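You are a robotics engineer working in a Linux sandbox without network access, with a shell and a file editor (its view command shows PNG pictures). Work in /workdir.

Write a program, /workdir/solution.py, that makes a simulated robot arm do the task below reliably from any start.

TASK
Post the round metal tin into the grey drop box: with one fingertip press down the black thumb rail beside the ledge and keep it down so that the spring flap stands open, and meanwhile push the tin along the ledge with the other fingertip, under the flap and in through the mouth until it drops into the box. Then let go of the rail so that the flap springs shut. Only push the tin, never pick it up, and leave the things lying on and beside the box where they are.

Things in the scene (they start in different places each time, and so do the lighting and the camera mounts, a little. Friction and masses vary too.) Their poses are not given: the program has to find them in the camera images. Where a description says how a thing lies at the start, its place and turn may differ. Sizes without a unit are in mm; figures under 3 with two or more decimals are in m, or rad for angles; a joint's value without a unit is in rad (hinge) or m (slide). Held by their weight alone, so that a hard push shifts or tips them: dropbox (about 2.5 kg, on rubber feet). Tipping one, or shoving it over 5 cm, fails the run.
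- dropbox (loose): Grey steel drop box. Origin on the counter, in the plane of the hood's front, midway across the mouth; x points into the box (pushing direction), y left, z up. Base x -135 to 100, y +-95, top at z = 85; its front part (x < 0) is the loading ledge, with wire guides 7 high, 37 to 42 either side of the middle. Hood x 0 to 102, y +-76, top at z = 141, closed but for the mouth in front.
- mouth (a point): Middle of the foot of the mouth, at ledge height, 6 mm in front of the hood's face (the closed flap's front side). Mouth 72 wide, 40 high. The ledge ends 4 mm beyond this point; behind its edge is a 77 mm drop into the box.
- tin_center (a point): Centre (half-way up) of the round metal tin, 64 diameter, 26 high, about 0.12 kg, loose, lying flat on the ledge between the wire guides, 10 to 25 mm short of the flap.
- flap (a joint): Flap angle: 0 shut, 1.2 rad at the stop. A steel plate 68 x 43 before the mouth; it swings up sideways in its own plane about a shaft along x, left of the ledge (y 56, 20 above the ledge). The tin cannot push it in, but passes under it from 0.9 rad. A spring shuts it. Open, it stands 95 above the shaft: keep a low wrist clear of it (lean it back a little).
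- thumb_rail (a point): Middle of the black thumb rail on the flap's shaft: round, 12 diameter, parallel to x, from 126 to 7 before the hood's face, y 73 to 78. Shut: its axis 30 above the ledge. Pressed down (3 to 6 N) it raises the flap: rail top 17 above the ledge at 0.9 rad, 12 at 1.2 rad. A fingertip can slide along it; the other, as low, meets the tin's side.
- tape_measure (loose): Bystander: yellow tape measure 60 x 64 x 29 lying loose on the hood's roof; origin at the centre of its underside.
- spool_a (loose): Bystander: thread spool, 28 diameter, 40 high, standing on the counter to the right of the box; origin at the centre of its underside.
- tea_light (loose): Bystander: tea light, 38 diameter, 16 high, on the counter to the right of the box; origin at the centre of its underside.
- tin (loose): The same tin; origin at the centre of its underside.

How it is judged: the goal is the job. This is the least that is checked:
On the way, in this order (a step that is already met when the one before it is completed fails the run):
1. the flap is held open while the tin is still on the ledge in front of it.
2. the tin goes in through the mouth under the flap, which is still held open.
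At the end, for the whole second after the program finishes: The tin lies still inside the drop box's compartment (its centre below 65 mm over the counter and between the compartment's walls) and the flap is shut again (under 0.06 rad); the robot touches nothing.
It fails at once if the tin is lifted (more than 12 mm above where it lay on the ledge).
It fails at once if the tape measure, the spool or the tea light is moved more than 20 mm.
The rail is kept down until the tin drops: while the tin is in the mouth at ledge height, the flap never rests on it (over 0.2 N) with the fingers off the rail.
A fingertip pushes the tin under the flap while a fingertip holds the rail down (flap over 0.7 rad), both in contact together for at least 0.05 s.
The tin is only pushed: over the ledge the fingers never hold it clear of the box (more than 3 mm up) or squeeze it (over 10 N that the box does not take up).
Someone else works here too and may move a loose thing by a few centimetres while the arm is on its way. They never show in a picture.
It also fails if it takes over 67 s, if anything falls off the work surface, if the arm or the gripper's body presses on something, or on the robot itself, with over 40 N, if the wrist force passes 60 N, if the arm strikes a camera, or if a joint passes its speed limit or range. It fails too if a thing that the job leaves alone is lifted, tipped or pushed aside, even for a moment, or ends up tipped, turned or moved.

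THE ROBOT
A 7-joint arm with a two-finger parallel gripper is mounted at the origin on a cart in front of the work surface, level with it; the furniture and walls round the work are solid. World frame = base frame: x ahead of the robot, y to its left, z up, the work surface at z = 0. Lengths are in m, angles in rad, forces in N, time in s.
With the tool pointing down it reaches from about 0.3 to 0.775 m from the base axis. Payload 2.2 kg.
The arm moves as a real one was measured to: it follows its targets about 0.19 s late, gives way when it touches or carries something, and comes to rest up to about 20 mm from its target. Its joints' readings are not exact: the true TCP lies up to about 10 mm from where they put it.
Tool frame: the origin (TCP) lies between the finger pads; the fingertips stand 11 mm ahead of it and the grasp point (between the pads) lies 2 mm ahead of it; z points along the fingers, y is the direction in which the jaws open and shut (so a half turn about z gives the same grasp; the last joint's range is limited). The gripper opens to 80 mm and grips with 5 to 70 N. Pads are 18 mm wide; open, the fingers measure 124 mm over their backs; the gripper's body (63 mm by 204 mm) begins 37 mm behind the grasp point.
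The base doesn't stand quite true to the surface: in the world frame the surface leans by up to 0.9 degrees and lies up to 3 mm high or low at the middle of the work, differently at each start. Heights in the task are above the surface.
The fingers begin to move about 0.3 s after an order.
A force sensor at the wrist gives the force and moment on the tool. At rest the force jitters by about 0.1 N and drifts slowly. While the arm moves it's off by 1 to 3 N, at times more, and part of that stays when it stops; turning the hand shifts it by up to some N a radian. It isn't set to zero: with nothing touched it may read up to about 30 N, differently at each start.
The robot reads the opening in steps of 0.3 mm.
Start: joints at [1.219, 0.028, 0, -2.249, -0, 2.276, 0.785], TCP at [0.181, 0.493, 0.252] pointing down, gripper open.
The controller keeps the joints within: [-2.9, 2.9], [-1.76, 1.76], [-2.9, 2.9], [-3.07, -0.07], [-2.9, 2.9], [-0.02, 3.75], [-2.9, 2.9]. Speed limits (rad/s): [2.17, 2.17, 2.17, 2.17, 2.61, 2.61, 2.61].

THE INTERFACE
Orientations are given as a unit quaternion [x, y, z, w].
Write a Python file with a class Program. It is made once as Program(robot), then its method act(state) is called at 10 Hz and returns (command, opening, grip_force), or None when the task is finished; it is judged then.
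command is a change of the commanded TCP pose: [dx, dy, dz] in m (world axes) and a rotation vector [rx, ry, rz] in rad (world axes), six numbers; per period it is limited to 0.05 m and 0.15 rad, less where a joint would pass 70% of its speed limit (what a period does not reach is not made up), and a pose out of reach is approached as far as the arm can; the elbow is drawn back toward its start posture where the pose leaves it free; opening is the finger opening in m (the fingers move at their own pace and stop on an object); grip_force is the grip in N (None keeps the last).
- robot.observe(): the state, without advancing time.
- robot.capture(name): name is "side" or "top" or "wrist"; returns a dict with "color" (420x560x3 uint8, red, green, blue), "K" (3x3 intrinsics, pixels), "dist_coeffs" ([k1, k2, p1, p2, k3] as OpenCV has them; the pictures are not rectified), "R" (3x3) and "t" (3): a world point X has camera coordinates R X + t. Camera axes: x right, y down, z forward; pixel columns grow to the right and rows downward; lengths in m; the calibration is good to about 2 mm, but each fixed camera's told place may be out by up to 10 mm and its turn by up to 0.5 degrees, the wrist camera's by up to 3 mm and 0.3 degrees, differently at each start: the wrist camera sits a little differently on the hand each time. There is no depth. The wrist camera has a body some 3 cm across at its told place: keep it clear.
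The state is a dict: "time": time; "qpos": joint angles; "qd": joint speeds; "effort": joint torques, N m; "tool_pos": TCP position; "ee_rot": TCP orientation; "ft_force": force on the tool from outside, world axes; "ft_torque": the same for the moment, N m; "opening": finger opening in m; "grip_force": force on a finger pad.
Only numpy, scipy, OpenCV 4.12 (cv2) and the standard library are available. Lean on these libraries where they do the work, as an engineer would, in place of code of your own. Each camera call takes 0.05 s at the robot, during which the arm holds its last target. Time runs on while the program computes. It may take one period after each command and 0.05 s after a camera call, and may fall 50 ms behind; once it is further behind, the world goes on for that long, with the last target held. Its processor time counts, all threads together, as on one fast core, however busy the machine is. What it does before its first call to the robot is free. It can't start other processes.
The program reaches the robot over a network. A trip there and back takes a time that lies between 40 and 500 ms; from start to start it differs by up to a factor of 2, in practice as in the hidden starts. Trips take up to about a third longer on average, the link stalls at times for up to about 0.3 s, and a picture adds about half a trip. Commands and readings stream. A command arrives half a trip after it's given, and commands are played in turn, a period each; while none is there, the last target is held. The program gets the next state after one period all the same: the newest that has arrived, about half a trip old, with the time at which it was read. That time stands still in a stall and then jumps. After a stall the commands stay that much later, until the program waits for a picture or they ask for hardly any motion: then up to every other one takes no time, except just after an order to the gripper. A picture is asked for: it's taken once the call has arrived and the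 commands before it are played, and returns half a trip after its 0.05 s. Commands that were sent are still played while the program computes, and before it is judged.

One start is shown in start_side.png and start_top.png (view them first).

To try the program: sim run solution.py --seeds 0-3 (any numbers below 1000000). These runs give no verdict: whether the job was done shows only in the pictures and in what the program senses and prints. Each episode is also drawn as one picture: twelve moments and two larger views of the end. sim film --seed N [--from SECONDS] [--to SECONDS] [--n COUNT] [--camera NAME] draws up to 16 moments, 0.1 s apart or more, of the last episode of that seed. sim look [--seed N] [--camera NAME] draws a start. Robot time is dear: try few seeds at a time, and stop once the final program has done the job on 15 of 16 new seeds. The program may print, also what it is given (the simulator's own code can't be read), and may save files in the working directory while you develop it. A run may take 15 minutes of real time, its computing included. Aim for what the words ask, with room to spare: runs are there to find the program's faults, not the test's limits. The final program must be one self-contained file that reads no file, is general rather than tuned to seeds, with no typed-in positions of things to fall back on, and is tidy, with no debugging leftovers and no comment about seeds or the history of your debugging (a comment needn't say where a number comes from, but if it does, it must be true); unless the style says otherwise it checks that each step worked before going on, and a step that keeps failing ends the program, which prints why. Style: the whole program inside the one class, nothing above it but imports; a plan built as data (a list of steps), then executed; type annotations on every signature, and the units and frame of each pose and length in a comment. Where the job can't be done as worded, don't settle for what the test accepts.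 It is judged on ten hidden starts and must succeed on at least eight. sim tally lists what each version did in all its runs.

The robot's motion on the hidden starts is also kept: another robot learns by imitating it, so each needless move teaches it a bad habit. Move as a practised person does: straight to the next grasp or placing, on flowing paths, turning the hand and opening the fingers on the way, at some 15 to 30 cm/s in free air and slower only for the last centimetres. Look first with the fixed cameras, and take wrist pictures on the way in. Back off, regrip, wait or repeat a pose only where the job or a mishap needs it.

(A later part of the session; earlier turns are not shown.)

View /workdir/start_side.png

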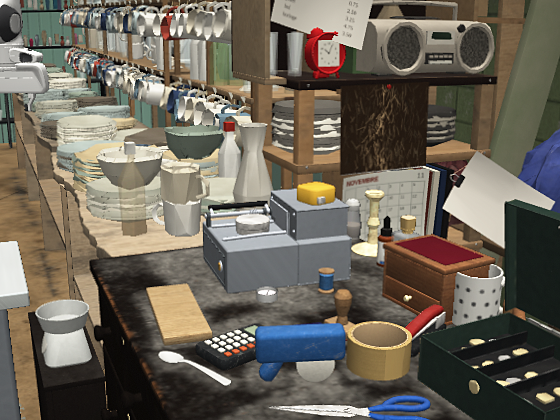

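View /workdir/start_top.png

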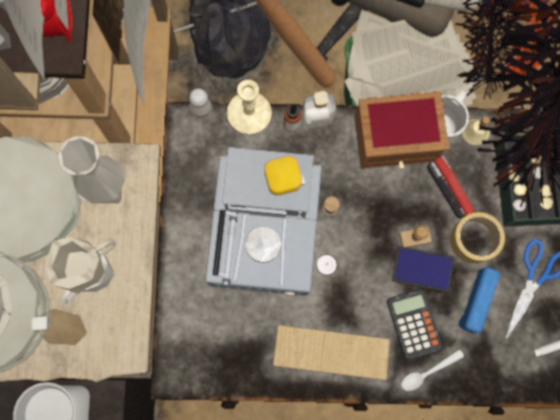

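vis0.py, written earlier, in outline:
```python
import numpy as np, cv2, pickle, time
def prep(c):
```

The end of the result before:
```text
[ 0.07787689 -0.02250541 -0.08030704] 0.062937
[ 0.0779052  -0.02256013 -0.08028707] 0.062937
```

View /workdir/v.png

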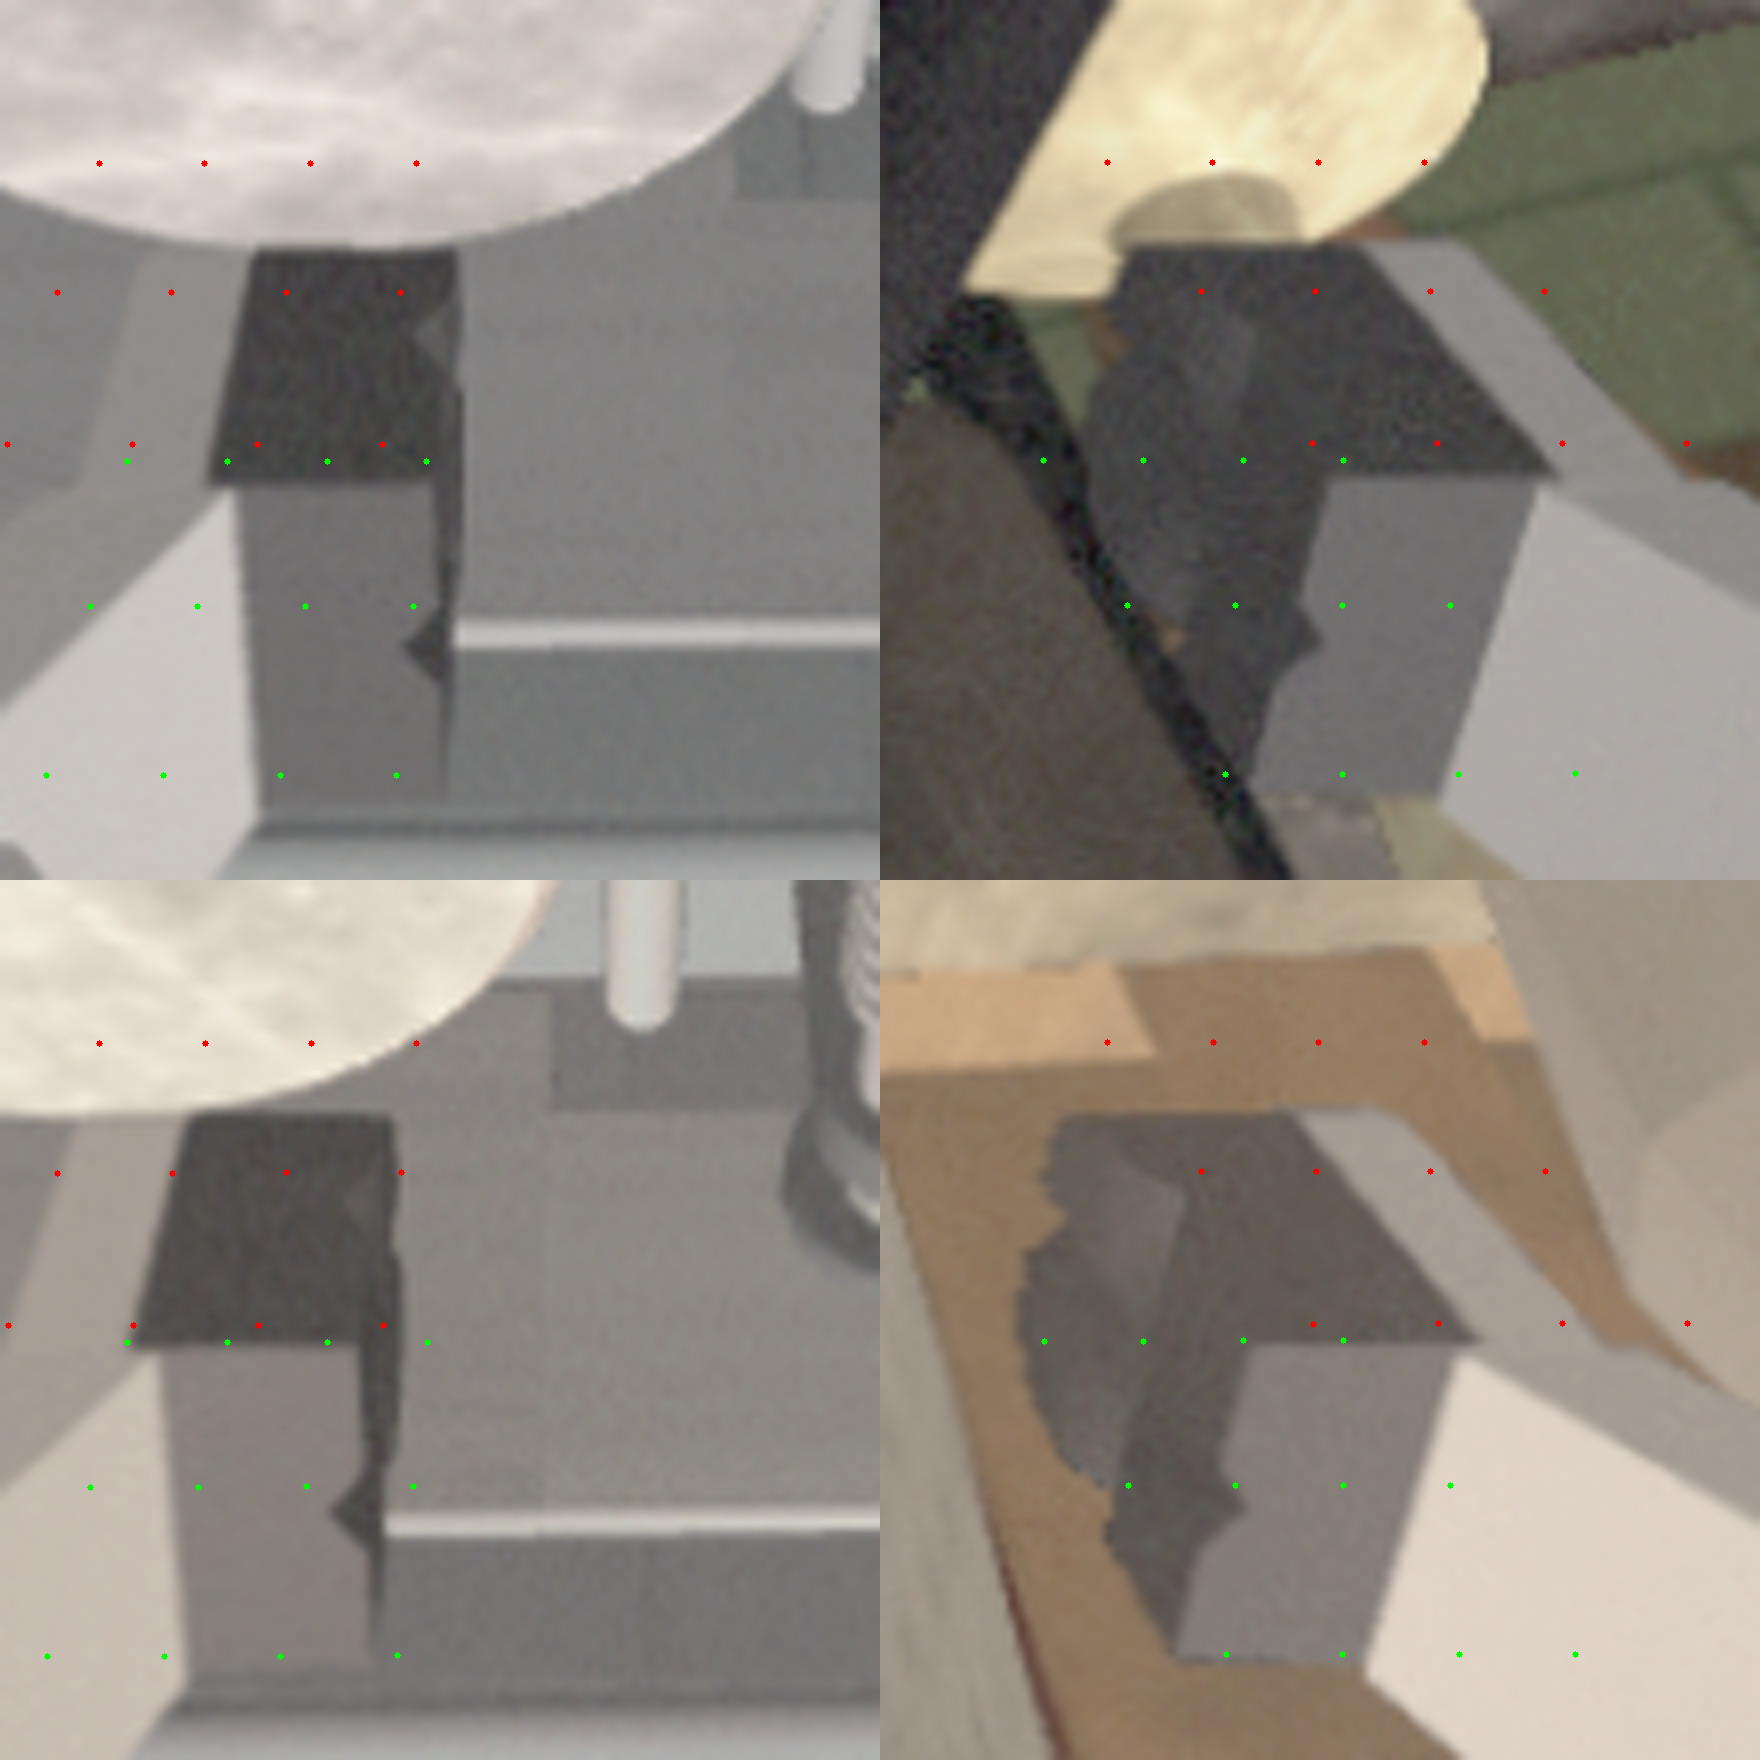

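```bash
cd /workdir; cat > vis1.py <<'E'
import numpy as np, cv2, pickle, time
from scipy.spatial.transform import Rotation as Ro
from scipy.optimize import least_squares
from vis0 import prep, coarse
np.set_printoptions(precision=2,suppress=True,linewidth=200)
def proj(P,X):
    u=X@P[:,:3].T+P[:,3];return u[:,:2]/u[:,2:]
def rods(rows,eye):
    # rows: p0,p1,r,pol,n
    X=[];T=[];S=[];I=[]
    for k,(a,b,r,pol,n) in enumerate(rows):
        a=np.array(a)/1e3;b=np.array(b)/1e3
        c=np.linspace(a,b,n);t=(b-a)/np.linalg.norm(b-a);m=np.cross(t,c-eye);m/=np.linalg.norm(m,axis=1)[:,None]
        X.append(c+m*r/1e3);T.append(np.tile(t,(n,1)));S+= [pol]*n;I+=[k]*n
    return np.vstack(X),np.vstack(T),np.array(S),np.array(I)
def match(v,P,X,T,S,reach):
    u=proj(P,X);t=proj(P,X+1e-3*T)-u;t/=np.linalg.norm(t,axis=1)[:,None];n=np.c_[t[:,1],-t[:,0]]
    s=np.arange(-reach-1,reach+1.01,.5)
    g=0
    for k in(-1,0,1):
        q=(u[:,None]+k*t[:,None]+s[None,:,None]*n[:,None]).astype(np.float32)
        g=g+cv2.remap(v["L"],q[...,0],q[...,1],cv2.INTER_LINEAR,borderMode=cv2.BORDER_REPLICATE)/3
    d=g[:,3:]-g[:,:-3];s=(s[3:]+s[:-3])/2
    e=np.sqrt((d**2).mean(2))*((S[:,None]*d.mean(2))>=0)
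    k=np.argmax((np.sqrt(e)*np.exp(-.5*(s/reach)**2))[:,1:-1],1)+1;i=np.arange(len(k))
    for _ in range(2): k=np.clip(k+np.argmax(np.c_[e[i,k-1],e[i,k],e[i,k+1]],1)-1,1,len(s)-2)
    a,b,c=e[i,k-1],e[i,k],e[i,k+1]
    off=s[k]+.5*np.clip(.5*(a-c)/np.minimum(a-2*b+c,-1e-6),-1,1)
    ok=(b>.04)&(u>3).all(1)&(u<[556,392]).all(1)
    return u+off[:,None]*n,n,ok,b
def M(x):
    m=np.eye(4);m[:3,:3]=Ro.from_rotvec(x[3:6]).as_matrix();m[:3,3]=x[:3];return m
def fit(v,P0,rows,sig,reaches):
    sig=np.array(sig);x=np.zeros(6)
    for reach in reaches:
        P=P0@M(x*sig);eye=-np.linalg.solve(P[:,:3],P[:,3])
        X,T,S,I=rods(rows,eye);q,n,ok,b=match(v,P,X,T,S,reach)
        f=lambda x:np.r_[((proj(P0@M(x*sig),X)-q)*n).sum(1)[ok],x*.5]
        x=least_squares(f,x,loss="cauchy",f_scale=max(.5,reach/5),max_nfev=10).x
    r=((proj(P0@M(x*sig),X)-q)*n).sum(1)
    return x*sig,dict(r=r,ok=ok,I=I,q=q,u=proj(P0@M(x*sig),X),b=b,X=X,n=n)
def view(c):
    v=prep(c);v["L"]=np.log(v["img"].astype(np.float32)+20);return v
def draw(v,infos,Z=3):
    im=cv2.resize(v["img"][...,::-1],None,fx=Z,fy=Z,interpolation=cv2.INTER_CUBIC)
    for f in infos:
        for u,q,ok in zip(f["u"],f["q"],f["ok"]):
            cv2.circle(im,tuple(((u+.5)*Z).astype(int).tolist()),2,(0,0,255),-1)
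            if ok: cv2.circle(im,tuple(((q+.5)*Z).astype(int).tolist()),1,(0,255,0),-1)
    return im
def boxrows(p):
    gy0,gy1,gz,gr,sr,bev,fx,bz,hx=p
    R=[]
    for s in(1,-1):
        R+=[((-120,75.6,30),(-15,75.6,30),6*s,s,24),((-110,56,20),(-40,56,20),sr*s,-s if 0 else 0,10),
            ((-120,gy0,gz),(-20,gy1,gz),gr*s,0,14),((-120,-gy0,gz),(-50,-gy0+(gy0-gy1)*.7,gz),gr*s,0,12)]
    R+=[((-128,95-bev,-bev),(-10,95-bev,-bev),bev*SG,0,14),((-128,bev-95,-bev),(-10,bev-95,-bev),-bev*SG,0,20),
        ((fx,-85,-1),(fx,40,-1),0,0,20),((-135,-85,bz),(-135,85,bz),0,0,20),((hx,-72,0),(hx,-50,0),0,0,8)]
    return R
SG=1
P0=[42,37,3.5,3,4,3,-134,-82,0]
if __name__=="__main__":
    cv2.setNumThreads(1);ims=[]
    for f in("e0","e1"):
        d=pickle.load(open(f"data/{f}.pkl","rb"));o=d["box"]
        for k,(c,s) in enumerate(d["pics"][2:]):
            v=view(c);t=time.time()
            a=coarse(v,np.array(o[1:3]),.07,o[3]+np.radians(np.arange(-15,16,2)),.002)[0];t1=time.time()
            B=M([a[1],a[2],.085,0,0,a[3]])
            x,inf=fit(v,v["P"]@B,boxrows(P0),[.005]*3+[.01,.01,.03],(10,5,3,2));B=B@M(x)
            print(f,np.array(a),B[:3,3]*1e3,Ro.from_matrix(B[:3,:3]).as_euler("xyz",degrees=True),round(t1-t,2),round(time.time()-t1,2))
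            if k in(0,1): 
                ims.append(draw(v,[inf])[200:,300:1500]);print(np.array([np.median(inf["r"][inf["I"]==i]) for i in range(inf["I"].max()+1)]))
    cv2.imwrite("v.png",np.vstack([np.hstack(ims[:2]),np.hstack(ims[2:])]))
E
python3 vis1.py
```

View /workdir/v.png

```text
e0 [ 5.01  0.65 -0.31 -0.45] [ 639.99 -310.19   97.55] [ -0.01  -2.73 -27.22] 0.07 0.04
[ 0.34  0.32  1.53  0.48 -0.45  0.18  0.06 -1.6  -1.11  0.08 -0.08  0.09 -0.7 ]
e0 [ 3.93  0.65 -0.31 -0.49] [ 645.41 -307.87   91.01] [  0.56  -2.03 -27.01] 0.06 0.05
[-0.65  0.76  0.09  0.1  -0.29  0.02  2.3   0.01  0.13  0.13 -0.46  0.22 -0.24]
e0 [ 3.93  0.65 -0.31 -0.49] [ 645.43 -307.62   91.25] [  1.14  -2.21 -26.5 ] 0.06 0.04
e0 [ 3.88  0.65 -0.31 -0.45] [ 645.29 -308.03   90.97] [  0.31  -2.   -27.2 ] 0.06 0.04
e0 [ 3.94  0.65 -0.31 -0.49] [ 644.94 -307.8    91.36] [  0.45  -2.34 -27.09] 0.06 0.04
e0 [ 3.79  0.65 -0.31 -0.49] [ 644.68 -307.79   91.17] [  0.25  -1.92 -27.26] 0.06 0.04
e0 [ 3.41  0.65 -0.31 -0.45] [ 645.14 -307.33   91.18] [  0.97  -2.38 -26.51] 0.06 0.04
e0 [ 3.45  0.65 -0.31 -0.49] [ 645.31 -307.3    90.83] [  0.99  -2.22 -26.5 ] 0.07 0.04
e0 [ 3.39  0.64 -0.31 -0.45] [ 639.98 -308.68   91.65] [ -0.45  -0.85 -27.25] 0.07 0.05
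e1 [ 5.14  0.64 -0.17 -0.07] [ 633.32 -172.24   91.51] [-2.68 -2.21 -4.03] 0.06 0.05
[ 0.02  0.91  1.94  0.65 -0.56 -0.36  0.25 -0.01  0.62 -1.19 -0.13  0.15 -2.43]
e1 [ 4.46  0.64 -0.17 -0.03] [ 637.23 -169.48   88.69] [ 0.9  -1.51 -3.75] 0.07 0.05
[-0.08  1.92  0.59 -0.33 -0.12  0.54  2.3  -0.83 -0.06 -0.02 -0.58  0.19  0.06]
e1 [ 4.64  0.64 -0.17 -0.03] [ 637.45 -169.48   88.68] [ 1.13 -1.75 -3.85] 0.07 0.05
e1 [ 4.72  0.64 -0.17 -0.03] [ 630.53 -169.88   90.2 ] [-1.09  0.3  -3.06] 0.07 0.04
e1 [ 4.71  0.64 -0.17 -0.03] [ 632.42 -171.23   92.68] [-0.1  -1.15 -3.49] 0.04 0.03
e1 [ 4.43  0.64 -0.17 -0.03] [ 633.23 -171.76   95.05] [ 0.07 -2.69 -3.74] 0.04 0.03
e1 [ 4.64  0.64 -0.17 -0.03] [ 632.54 -171.19   92.74] [-0.01 -1.25 -3.41] 0.04 0.03
e1 [ 4.55  0.64 -0.17 -0.03] [ 632.29 -171.32   92.84] [-0.46 -1.49 -3.54] 0.05 0.05
e1 [ 4.32  0.63 -0.17 -0.07] [ 631.59 -172.67   91.63] [-0.28 -0.67 -3.33] 0.05 0.04
```

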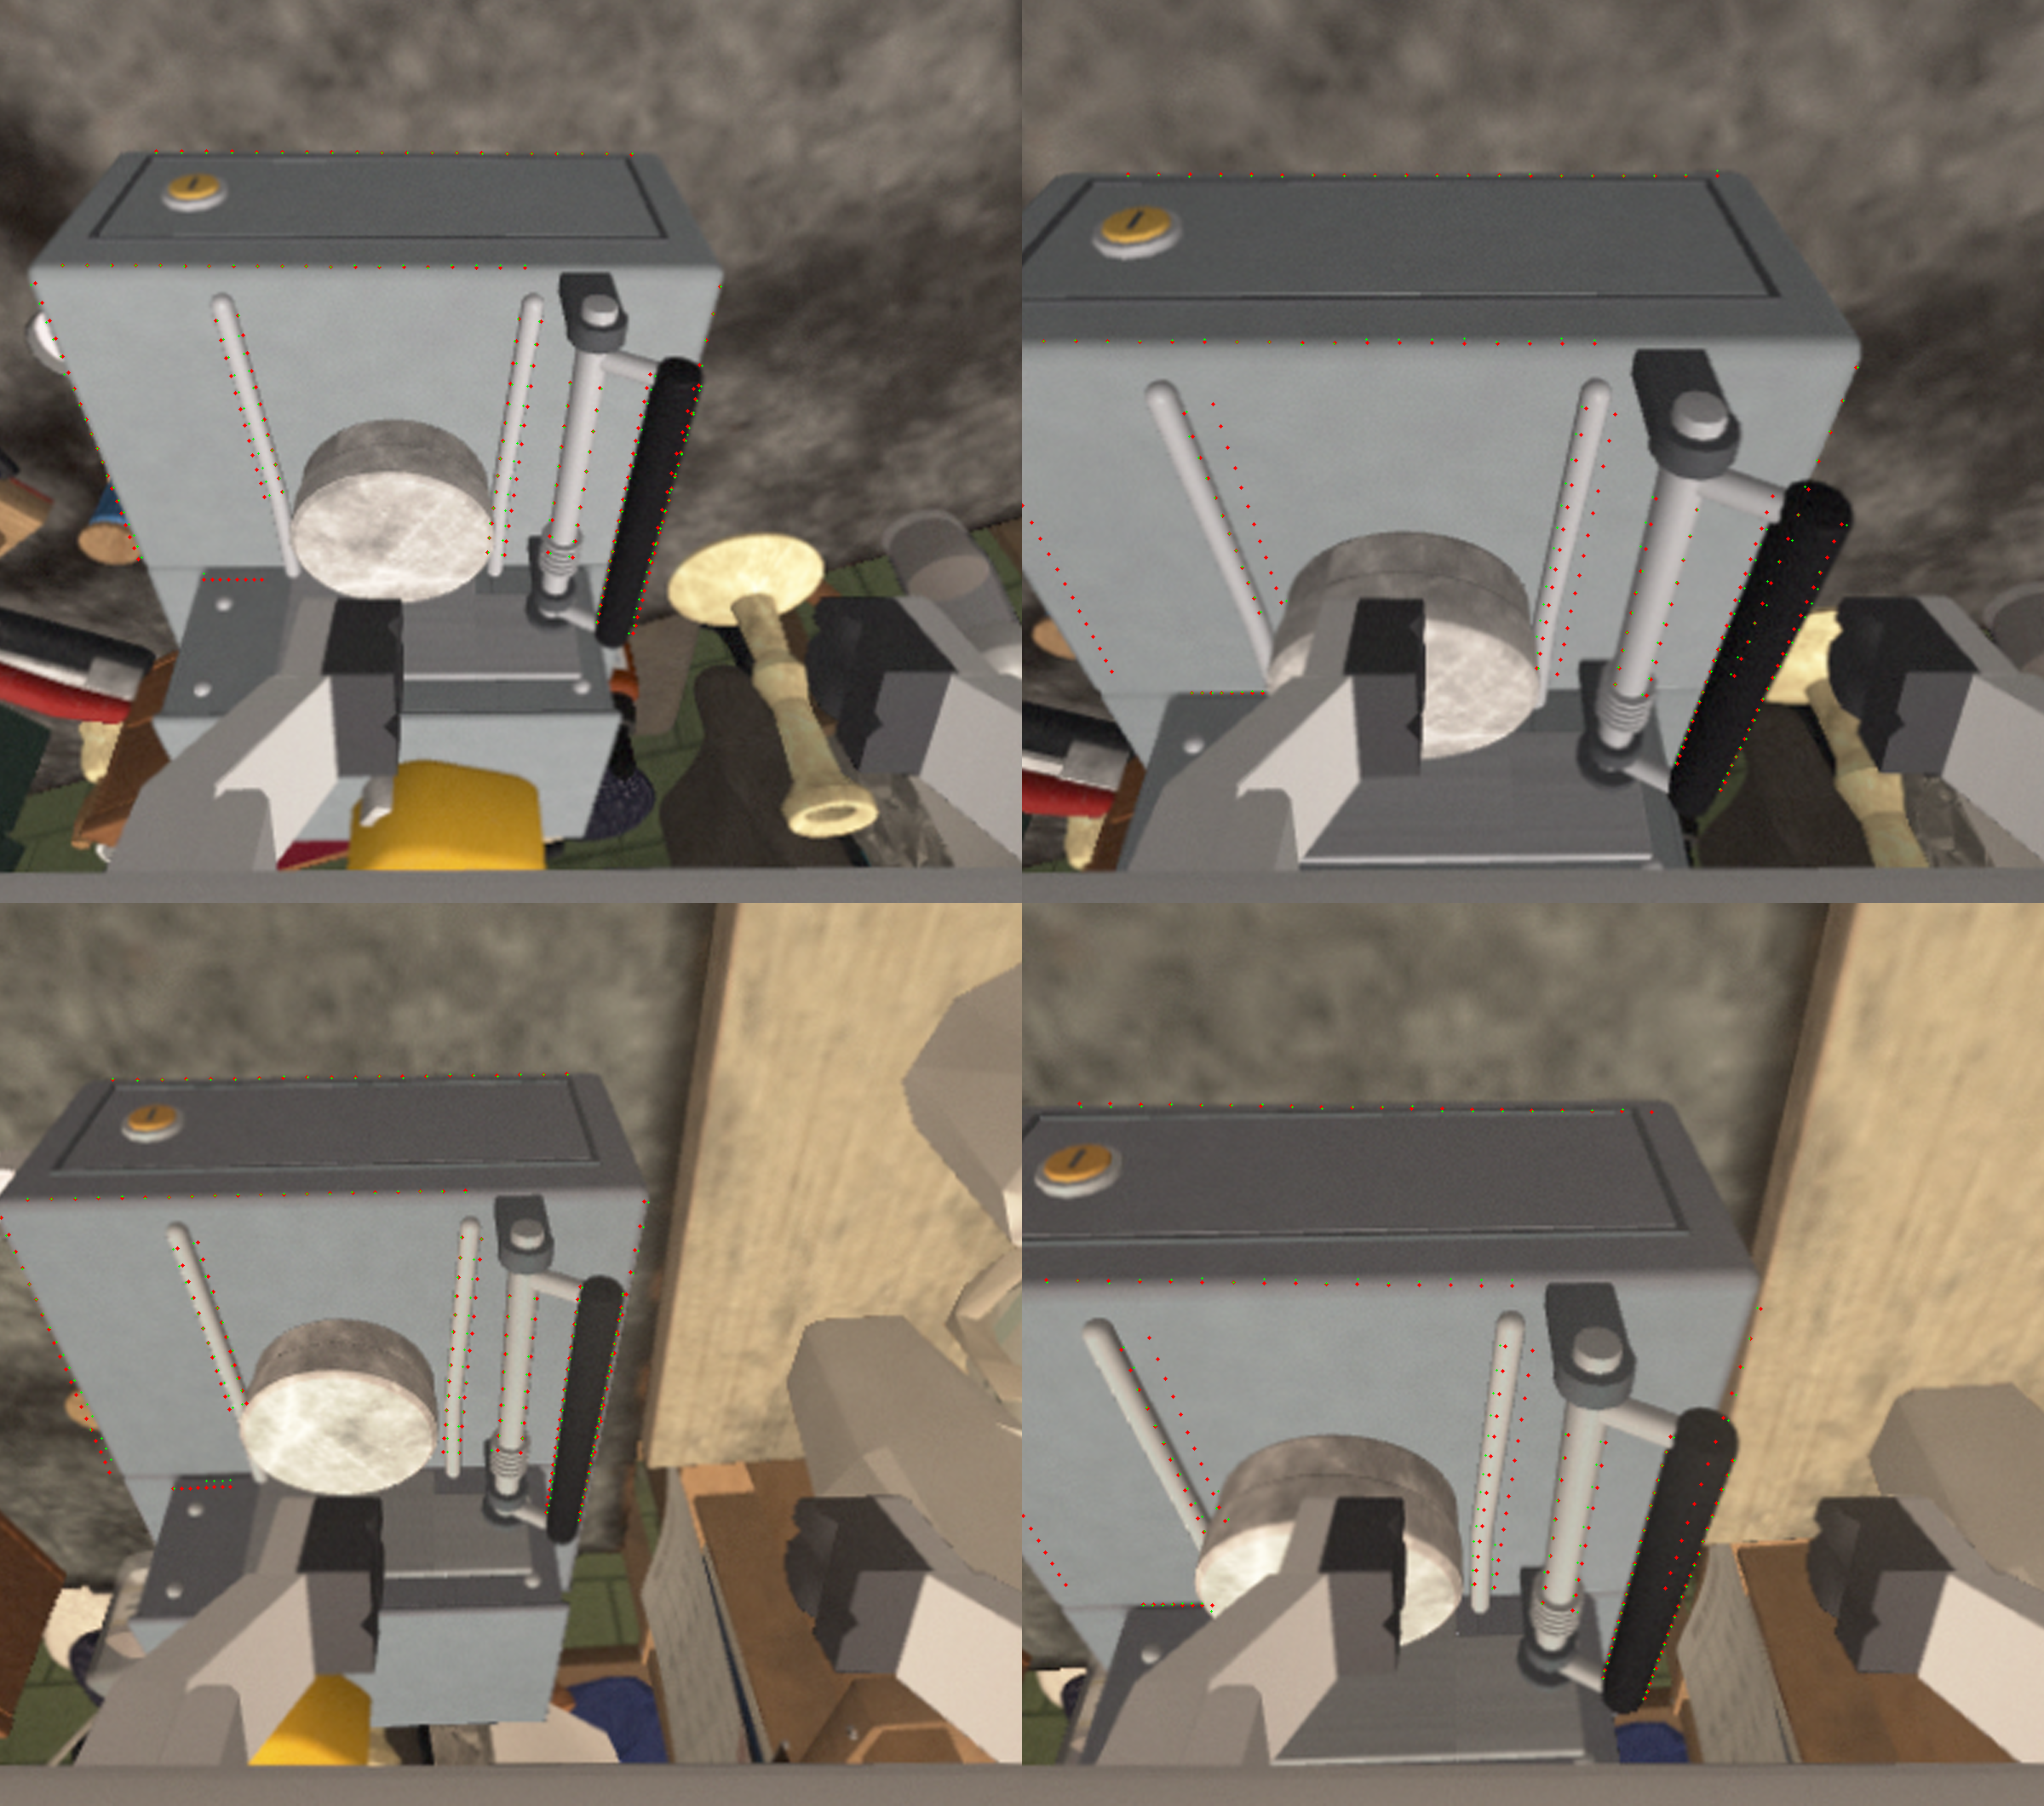

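```bash
cd /workdir; cat > t1.py <<'E'
from vis1 import *
def boxrows(p):
    sr,bev,fx,bz,hx,ry,rz,hy=p
    R=[]
    for s in(1,-1): R+=[((-120,ry,rz),(-15,ry,rz),6*s,s,24)]
    R+=[((-128,95-bev,-bev),(-10,95-bev,-bev),bev,0,14),((-128,bev-95,-bev),(-10,bev-95,-bev),-bev,0,24),
        ((fx,-85,-1),(fx,40,-1),0,-1,20),((-135,-85,bz),(-135,85,bz),0,0,20),((hx,-72,0),(hx,-45,0),0,1,10),
        ((-135+bev,95-bev,-75),(-135+bev,95-bev,-8),-bev,0,8),((-135+bev,bev-95,-75),(-135+bev,bev-95,-8),bev,0,8)]
    return R
P0=[4,3,-134,-82,0,75.6,30,76]
if __name__=="__main__":
    cv2.setNumThreads(1);ims=[]
    for f in("e0","e1"):
        d=pickle.load(open(f"data/{f}.pkl","rb"));o=d["box"]
        for k,(c,s) in enumerate(d["pics"][2:]):
            v=view(c);t=time.time()
            a=coarse(v,np.array(o[1:3]),.07,o[3]+np.radians(np.arange(-15,16,2)),.002)[0];t1=time.time()
            B=M([a[1],a[2],.085,0,0,a[3]])
            R=boxrows(P0);R=[r[:3]+(0,)+r[4:] if i>1 else r for i,r in enumerate(R)]
            x,inf=fit(v,v["P"]@B,R,[.005]*3+[.01,.01,.03],(24,14,8,4,2));B=B@M(x)
            print(f,np.array(a)*[1,1e3,1e3,57.3],B[:3,3]*1e3,Ro.from_matrix(B[:3,:3]).as_euler("xyz",degrees=True),round(t1-t,2),round(time.time()-t1,2))
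            if k in(0,1): 
                ims.append(draw(v,[inf],2));print(np.array([np.median(inf["r"][inf["I"]==i]) for i in range(inf["I"].max()+1)]))
    cv2.imwrite("v.png",np.vstack([np.hstack(ims[:2]),np.hstack(ims[2:])]))
E
python3 t1.py
```

View /workdir/v.png

```text
e0 [   5.01  647.45 -308.75  -26.  ] [ 640.86 -310.59   95.62] [ -2.32  -2.83 -28.06] 0.07 0.06
[ 0.18 -0.08 -3.2   0.08 -0.12 -0.03 -0.31  0.56 -0.09]
e0 [   3.93  648.26 -307.24  -28.  ] [ 640.12 -309.66   98.02] [ -3.38  -3.49 -29.14] 0.08 0.06
[-0.15  0.12 -0.53 -0.23 -0.08  0.32 -0.77  0.74 -0.01]
e0 [   3.93  648.26 -307.24  -28.  ] [ 640.12 -309.52   97.95] [ -3.33  -3.4  -29.03] 0.08 0.06
e0 [   3.88  649.2  -305.16  -26.  ] [ 640.09 -309.44   97.45] [ -2.87  -3.1  -28.83] 0.06 0.04
e0 [   3.94  648.26 -307.24  -28.  ] [ 641.3  -309.78   97.1 ] [ -2.76  -3.51 -29.07] 0.04 0.06
e0 [   3.79  648.26 -307.24  -28.  ] [ 640.06 -309.31   97.22] [ -3.04  -3.14 -28.95] 0.08 0.06
e0 [   3.41  649.2  -305.16  -26.  ] [ 640.09 -309.22   97.3 ] [ -3.35  -3.23 -29.06] 0.07 0.06
e0 [   3.45  647.32 -309.    -28.  ] [ 640.18 -309.07   97.13] [ -3.33  -3.12 -29.01] 0.08 0.08
e0 [   3.39  644.73 -305.2   -26.  ] [ 638.98 -309.63   94.16] [ -1.42  -0.94 -27.37] 0.07 0.05
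e1 [   5.14  636.88 -171.09   -4.  ] [ 634.44 -171.85   89.44] [-3.16 -2.08 -4.16] 0.07 0.04
[-0.   -0.24  0.2   0.36 -0.06  0.11 -1.94  1.83  0.02]
e1 [   4.46  637.61 -166.5    -2.  ] [ 634.23 -169.92   90.96] [-1.87 -1.79 -3.86] 0.07 0.05
[-0.24  0.13  0.07  1.36 -0.27  0.43 -1.34  1.24 -0.32]
e1 [   4.64  637.61 -166.5    -2.  ] [ 634.61 -171.11   92.95] [-2.27 -2.91 -4.65] 0.06 0.06
e1 [   4.72  637.61 -166.5    -2.  ] [ 634.03 -170.06   91.15] [-1.81 -1.84 -3.79] 0.07 0.06
e1 [   4.71  637.61 -166.5    -2.  ] [ 634.06 -170.03   90.93] [-1.74 -1.67 -3.78] 0.07 0.05
e1 [   4.43  637.61 -166.5    -2.  ] [ 634.56 -171.28   93.08] [-2.27 -2.85 -4.67] 0.05 0.04
e1 [   4.64  637.61 -166.5    -2.  ] [ 634.39 -171.36   93.13] [-1.87 -2.77 -4.64] 0.04 0.04
e1 [   4.55  637.61 -166.5    -2.  ] [ 634.26 -171.2    92.77] [-2.22 -2.72 -4.75] 0.04 0.04
e1 [   4.32  634.89 -170.95   -4.  ] [ 628.65 -172.16   91.32] [-0.89 -2.51 -4.3 ] 0.04 0.04
```

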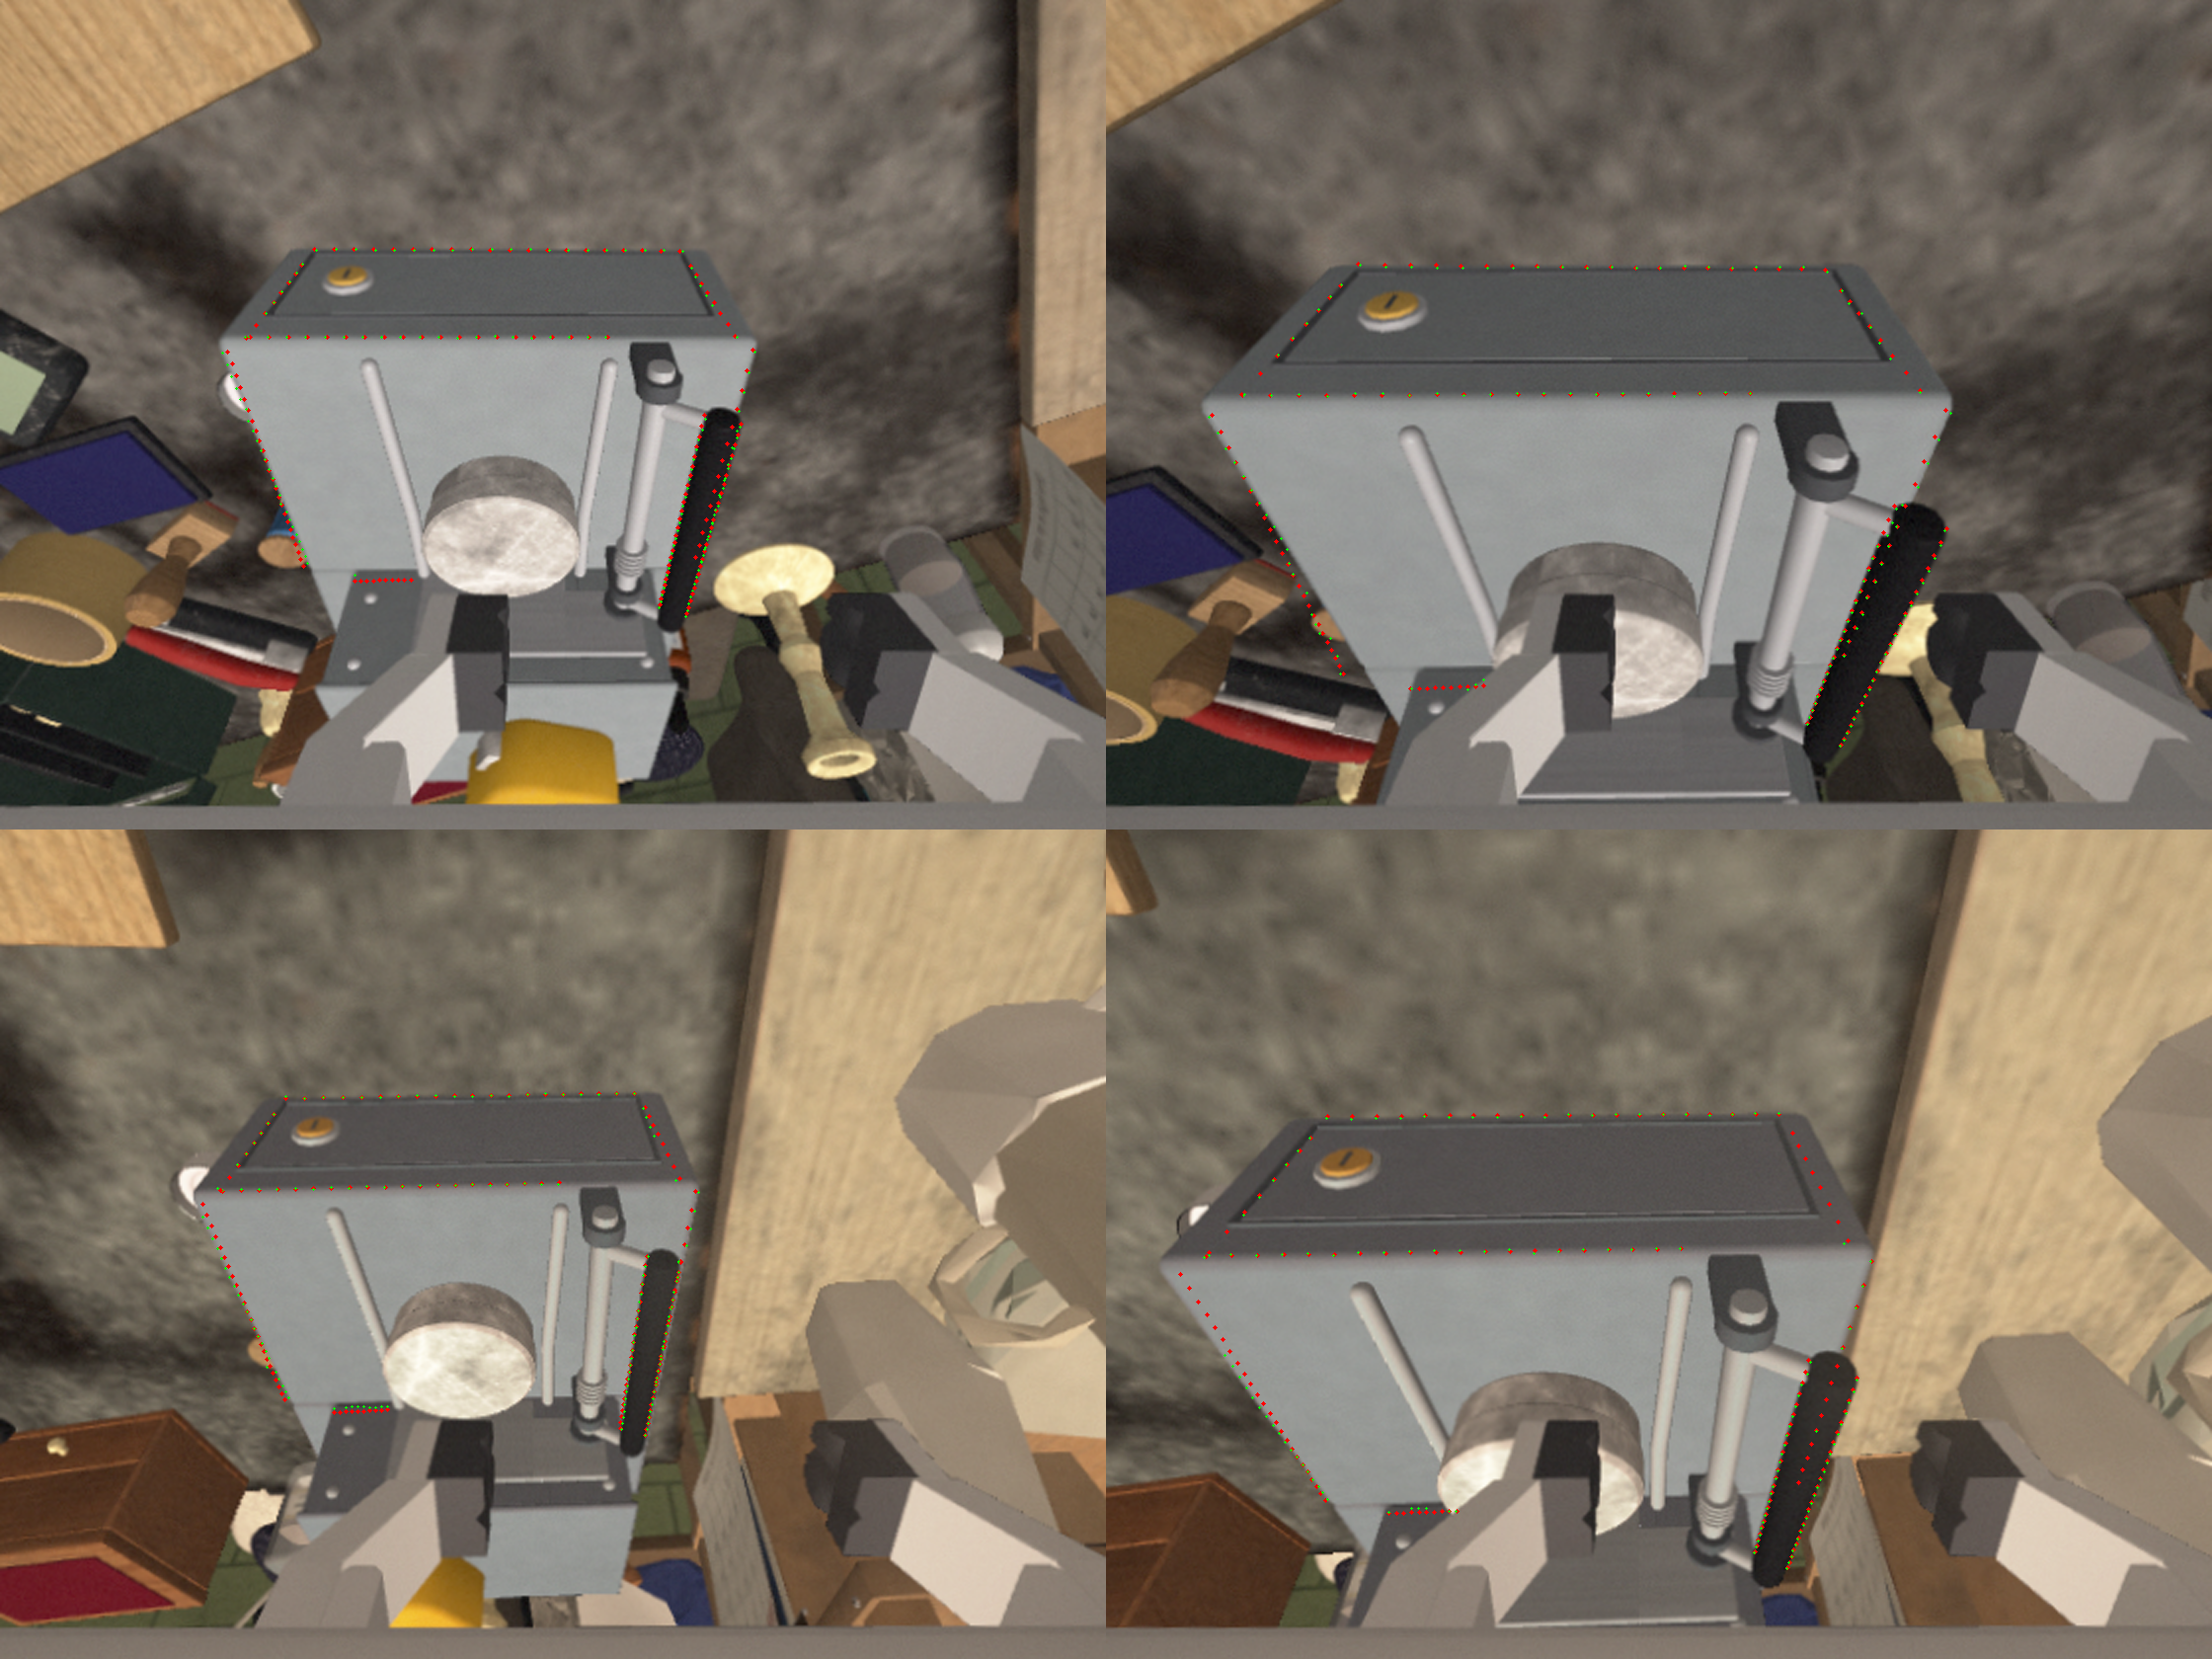

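```bash
cd /workdir; cat > t2.py <<'E'
from vis1 import *
d=pickle.load(open("data/e0.pkl","rb"));o=d["box"]
cs=[d["pics"][i][0] for i in(2,3,-1)]
L={"ftl":[(285,397),(213,1020),(119,1927)],"ftr":[(714,397),(811,1018),None],"fbl":[(322,467),(280,1127),None],"fbr":[(662,467),(738,1127),None],
"hoodbase_r":[(612,210),(647,805),(716,1570)],"hoodtop_l":[(349,119),None,(278,1418)],"hoodtop_r":[(635,120),None,(761,1416)],
"rail_near":[(311,330),(238,922),(133,1838)],"shaft_end":[(360,369),(309,976),(243,1928)],"gl":[(402,375),(376,990),(349,1897)],"gr":[(597,374),(648,989),(738,1898)],"gl_far":[(426,208),None,(411,1567)],
"rivet":[(594,187),(626,773),(674,1536)],"lock":[(614,446),(662,1096),(738,1997)]}
P={}
for k,ps in L.items():
    A=[]
    for i,(c,p) in enumerate(zip(cs,ps)):
        if p is None: continue
        u=np.array([559-((p[0]+.5)/1.6-.5),419-((p[1]-672*i+.5)/1.6-.5)])
        x=cv2.undistortPoints(u[None,None],c["K"],c["dist_coeffs"]).ravel();Q=np.c_[c["R"],c["t"]]
        A+=[x[0]*Q[2]-Q[0],x[1]*Q[2]-Q[1]]
    A=np.array(A);P[k]=np.linalg.lstsq(A[:,:3],-A[:,3],rcond=None)[0]
y=P["ftl"]-P["ftr"];yaw=np.arctan2(y[1],y[0])-np.pi/2;B=Ro.from_euler("z",yaw);O=(P["ftl"]+P["ftr"])/2+B.apply([.135,0,0]);print(O*1e3,np.degrees(yaw))
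for k in P: print(k,B.inv().apply(P[k]-O)*1e3)
E
python3 t2.py
```

```text
[ 642.17 -311.36   89.19] -27.459384857936055
ftl [-135.     94.37   -1.39]
ftr [-135.    -94.37    1.39]
fbl [-142.58   89.26  -60.54]
fbr [-156.36  -76.2   -27.6 ]
hoodbase_r [-25.43 -67.86  17.86]
hoodtop_l [-2.03 75.7  58.5 ]
hoodtop_r [-11.74 -70.39  63.78]
rail_near [-127.7    75.69   33.69]
shaft_end [-139.72   55.72   25.01]
gl [-129.33   41.63    7.45]
gr [-129.38  -41.86    9.21]
gl_far [12.5  39.02 -7.01]
rivet [ -5.25 -60.64  20.4 ]
lock [-141.99  -57.94  -34.08]
```

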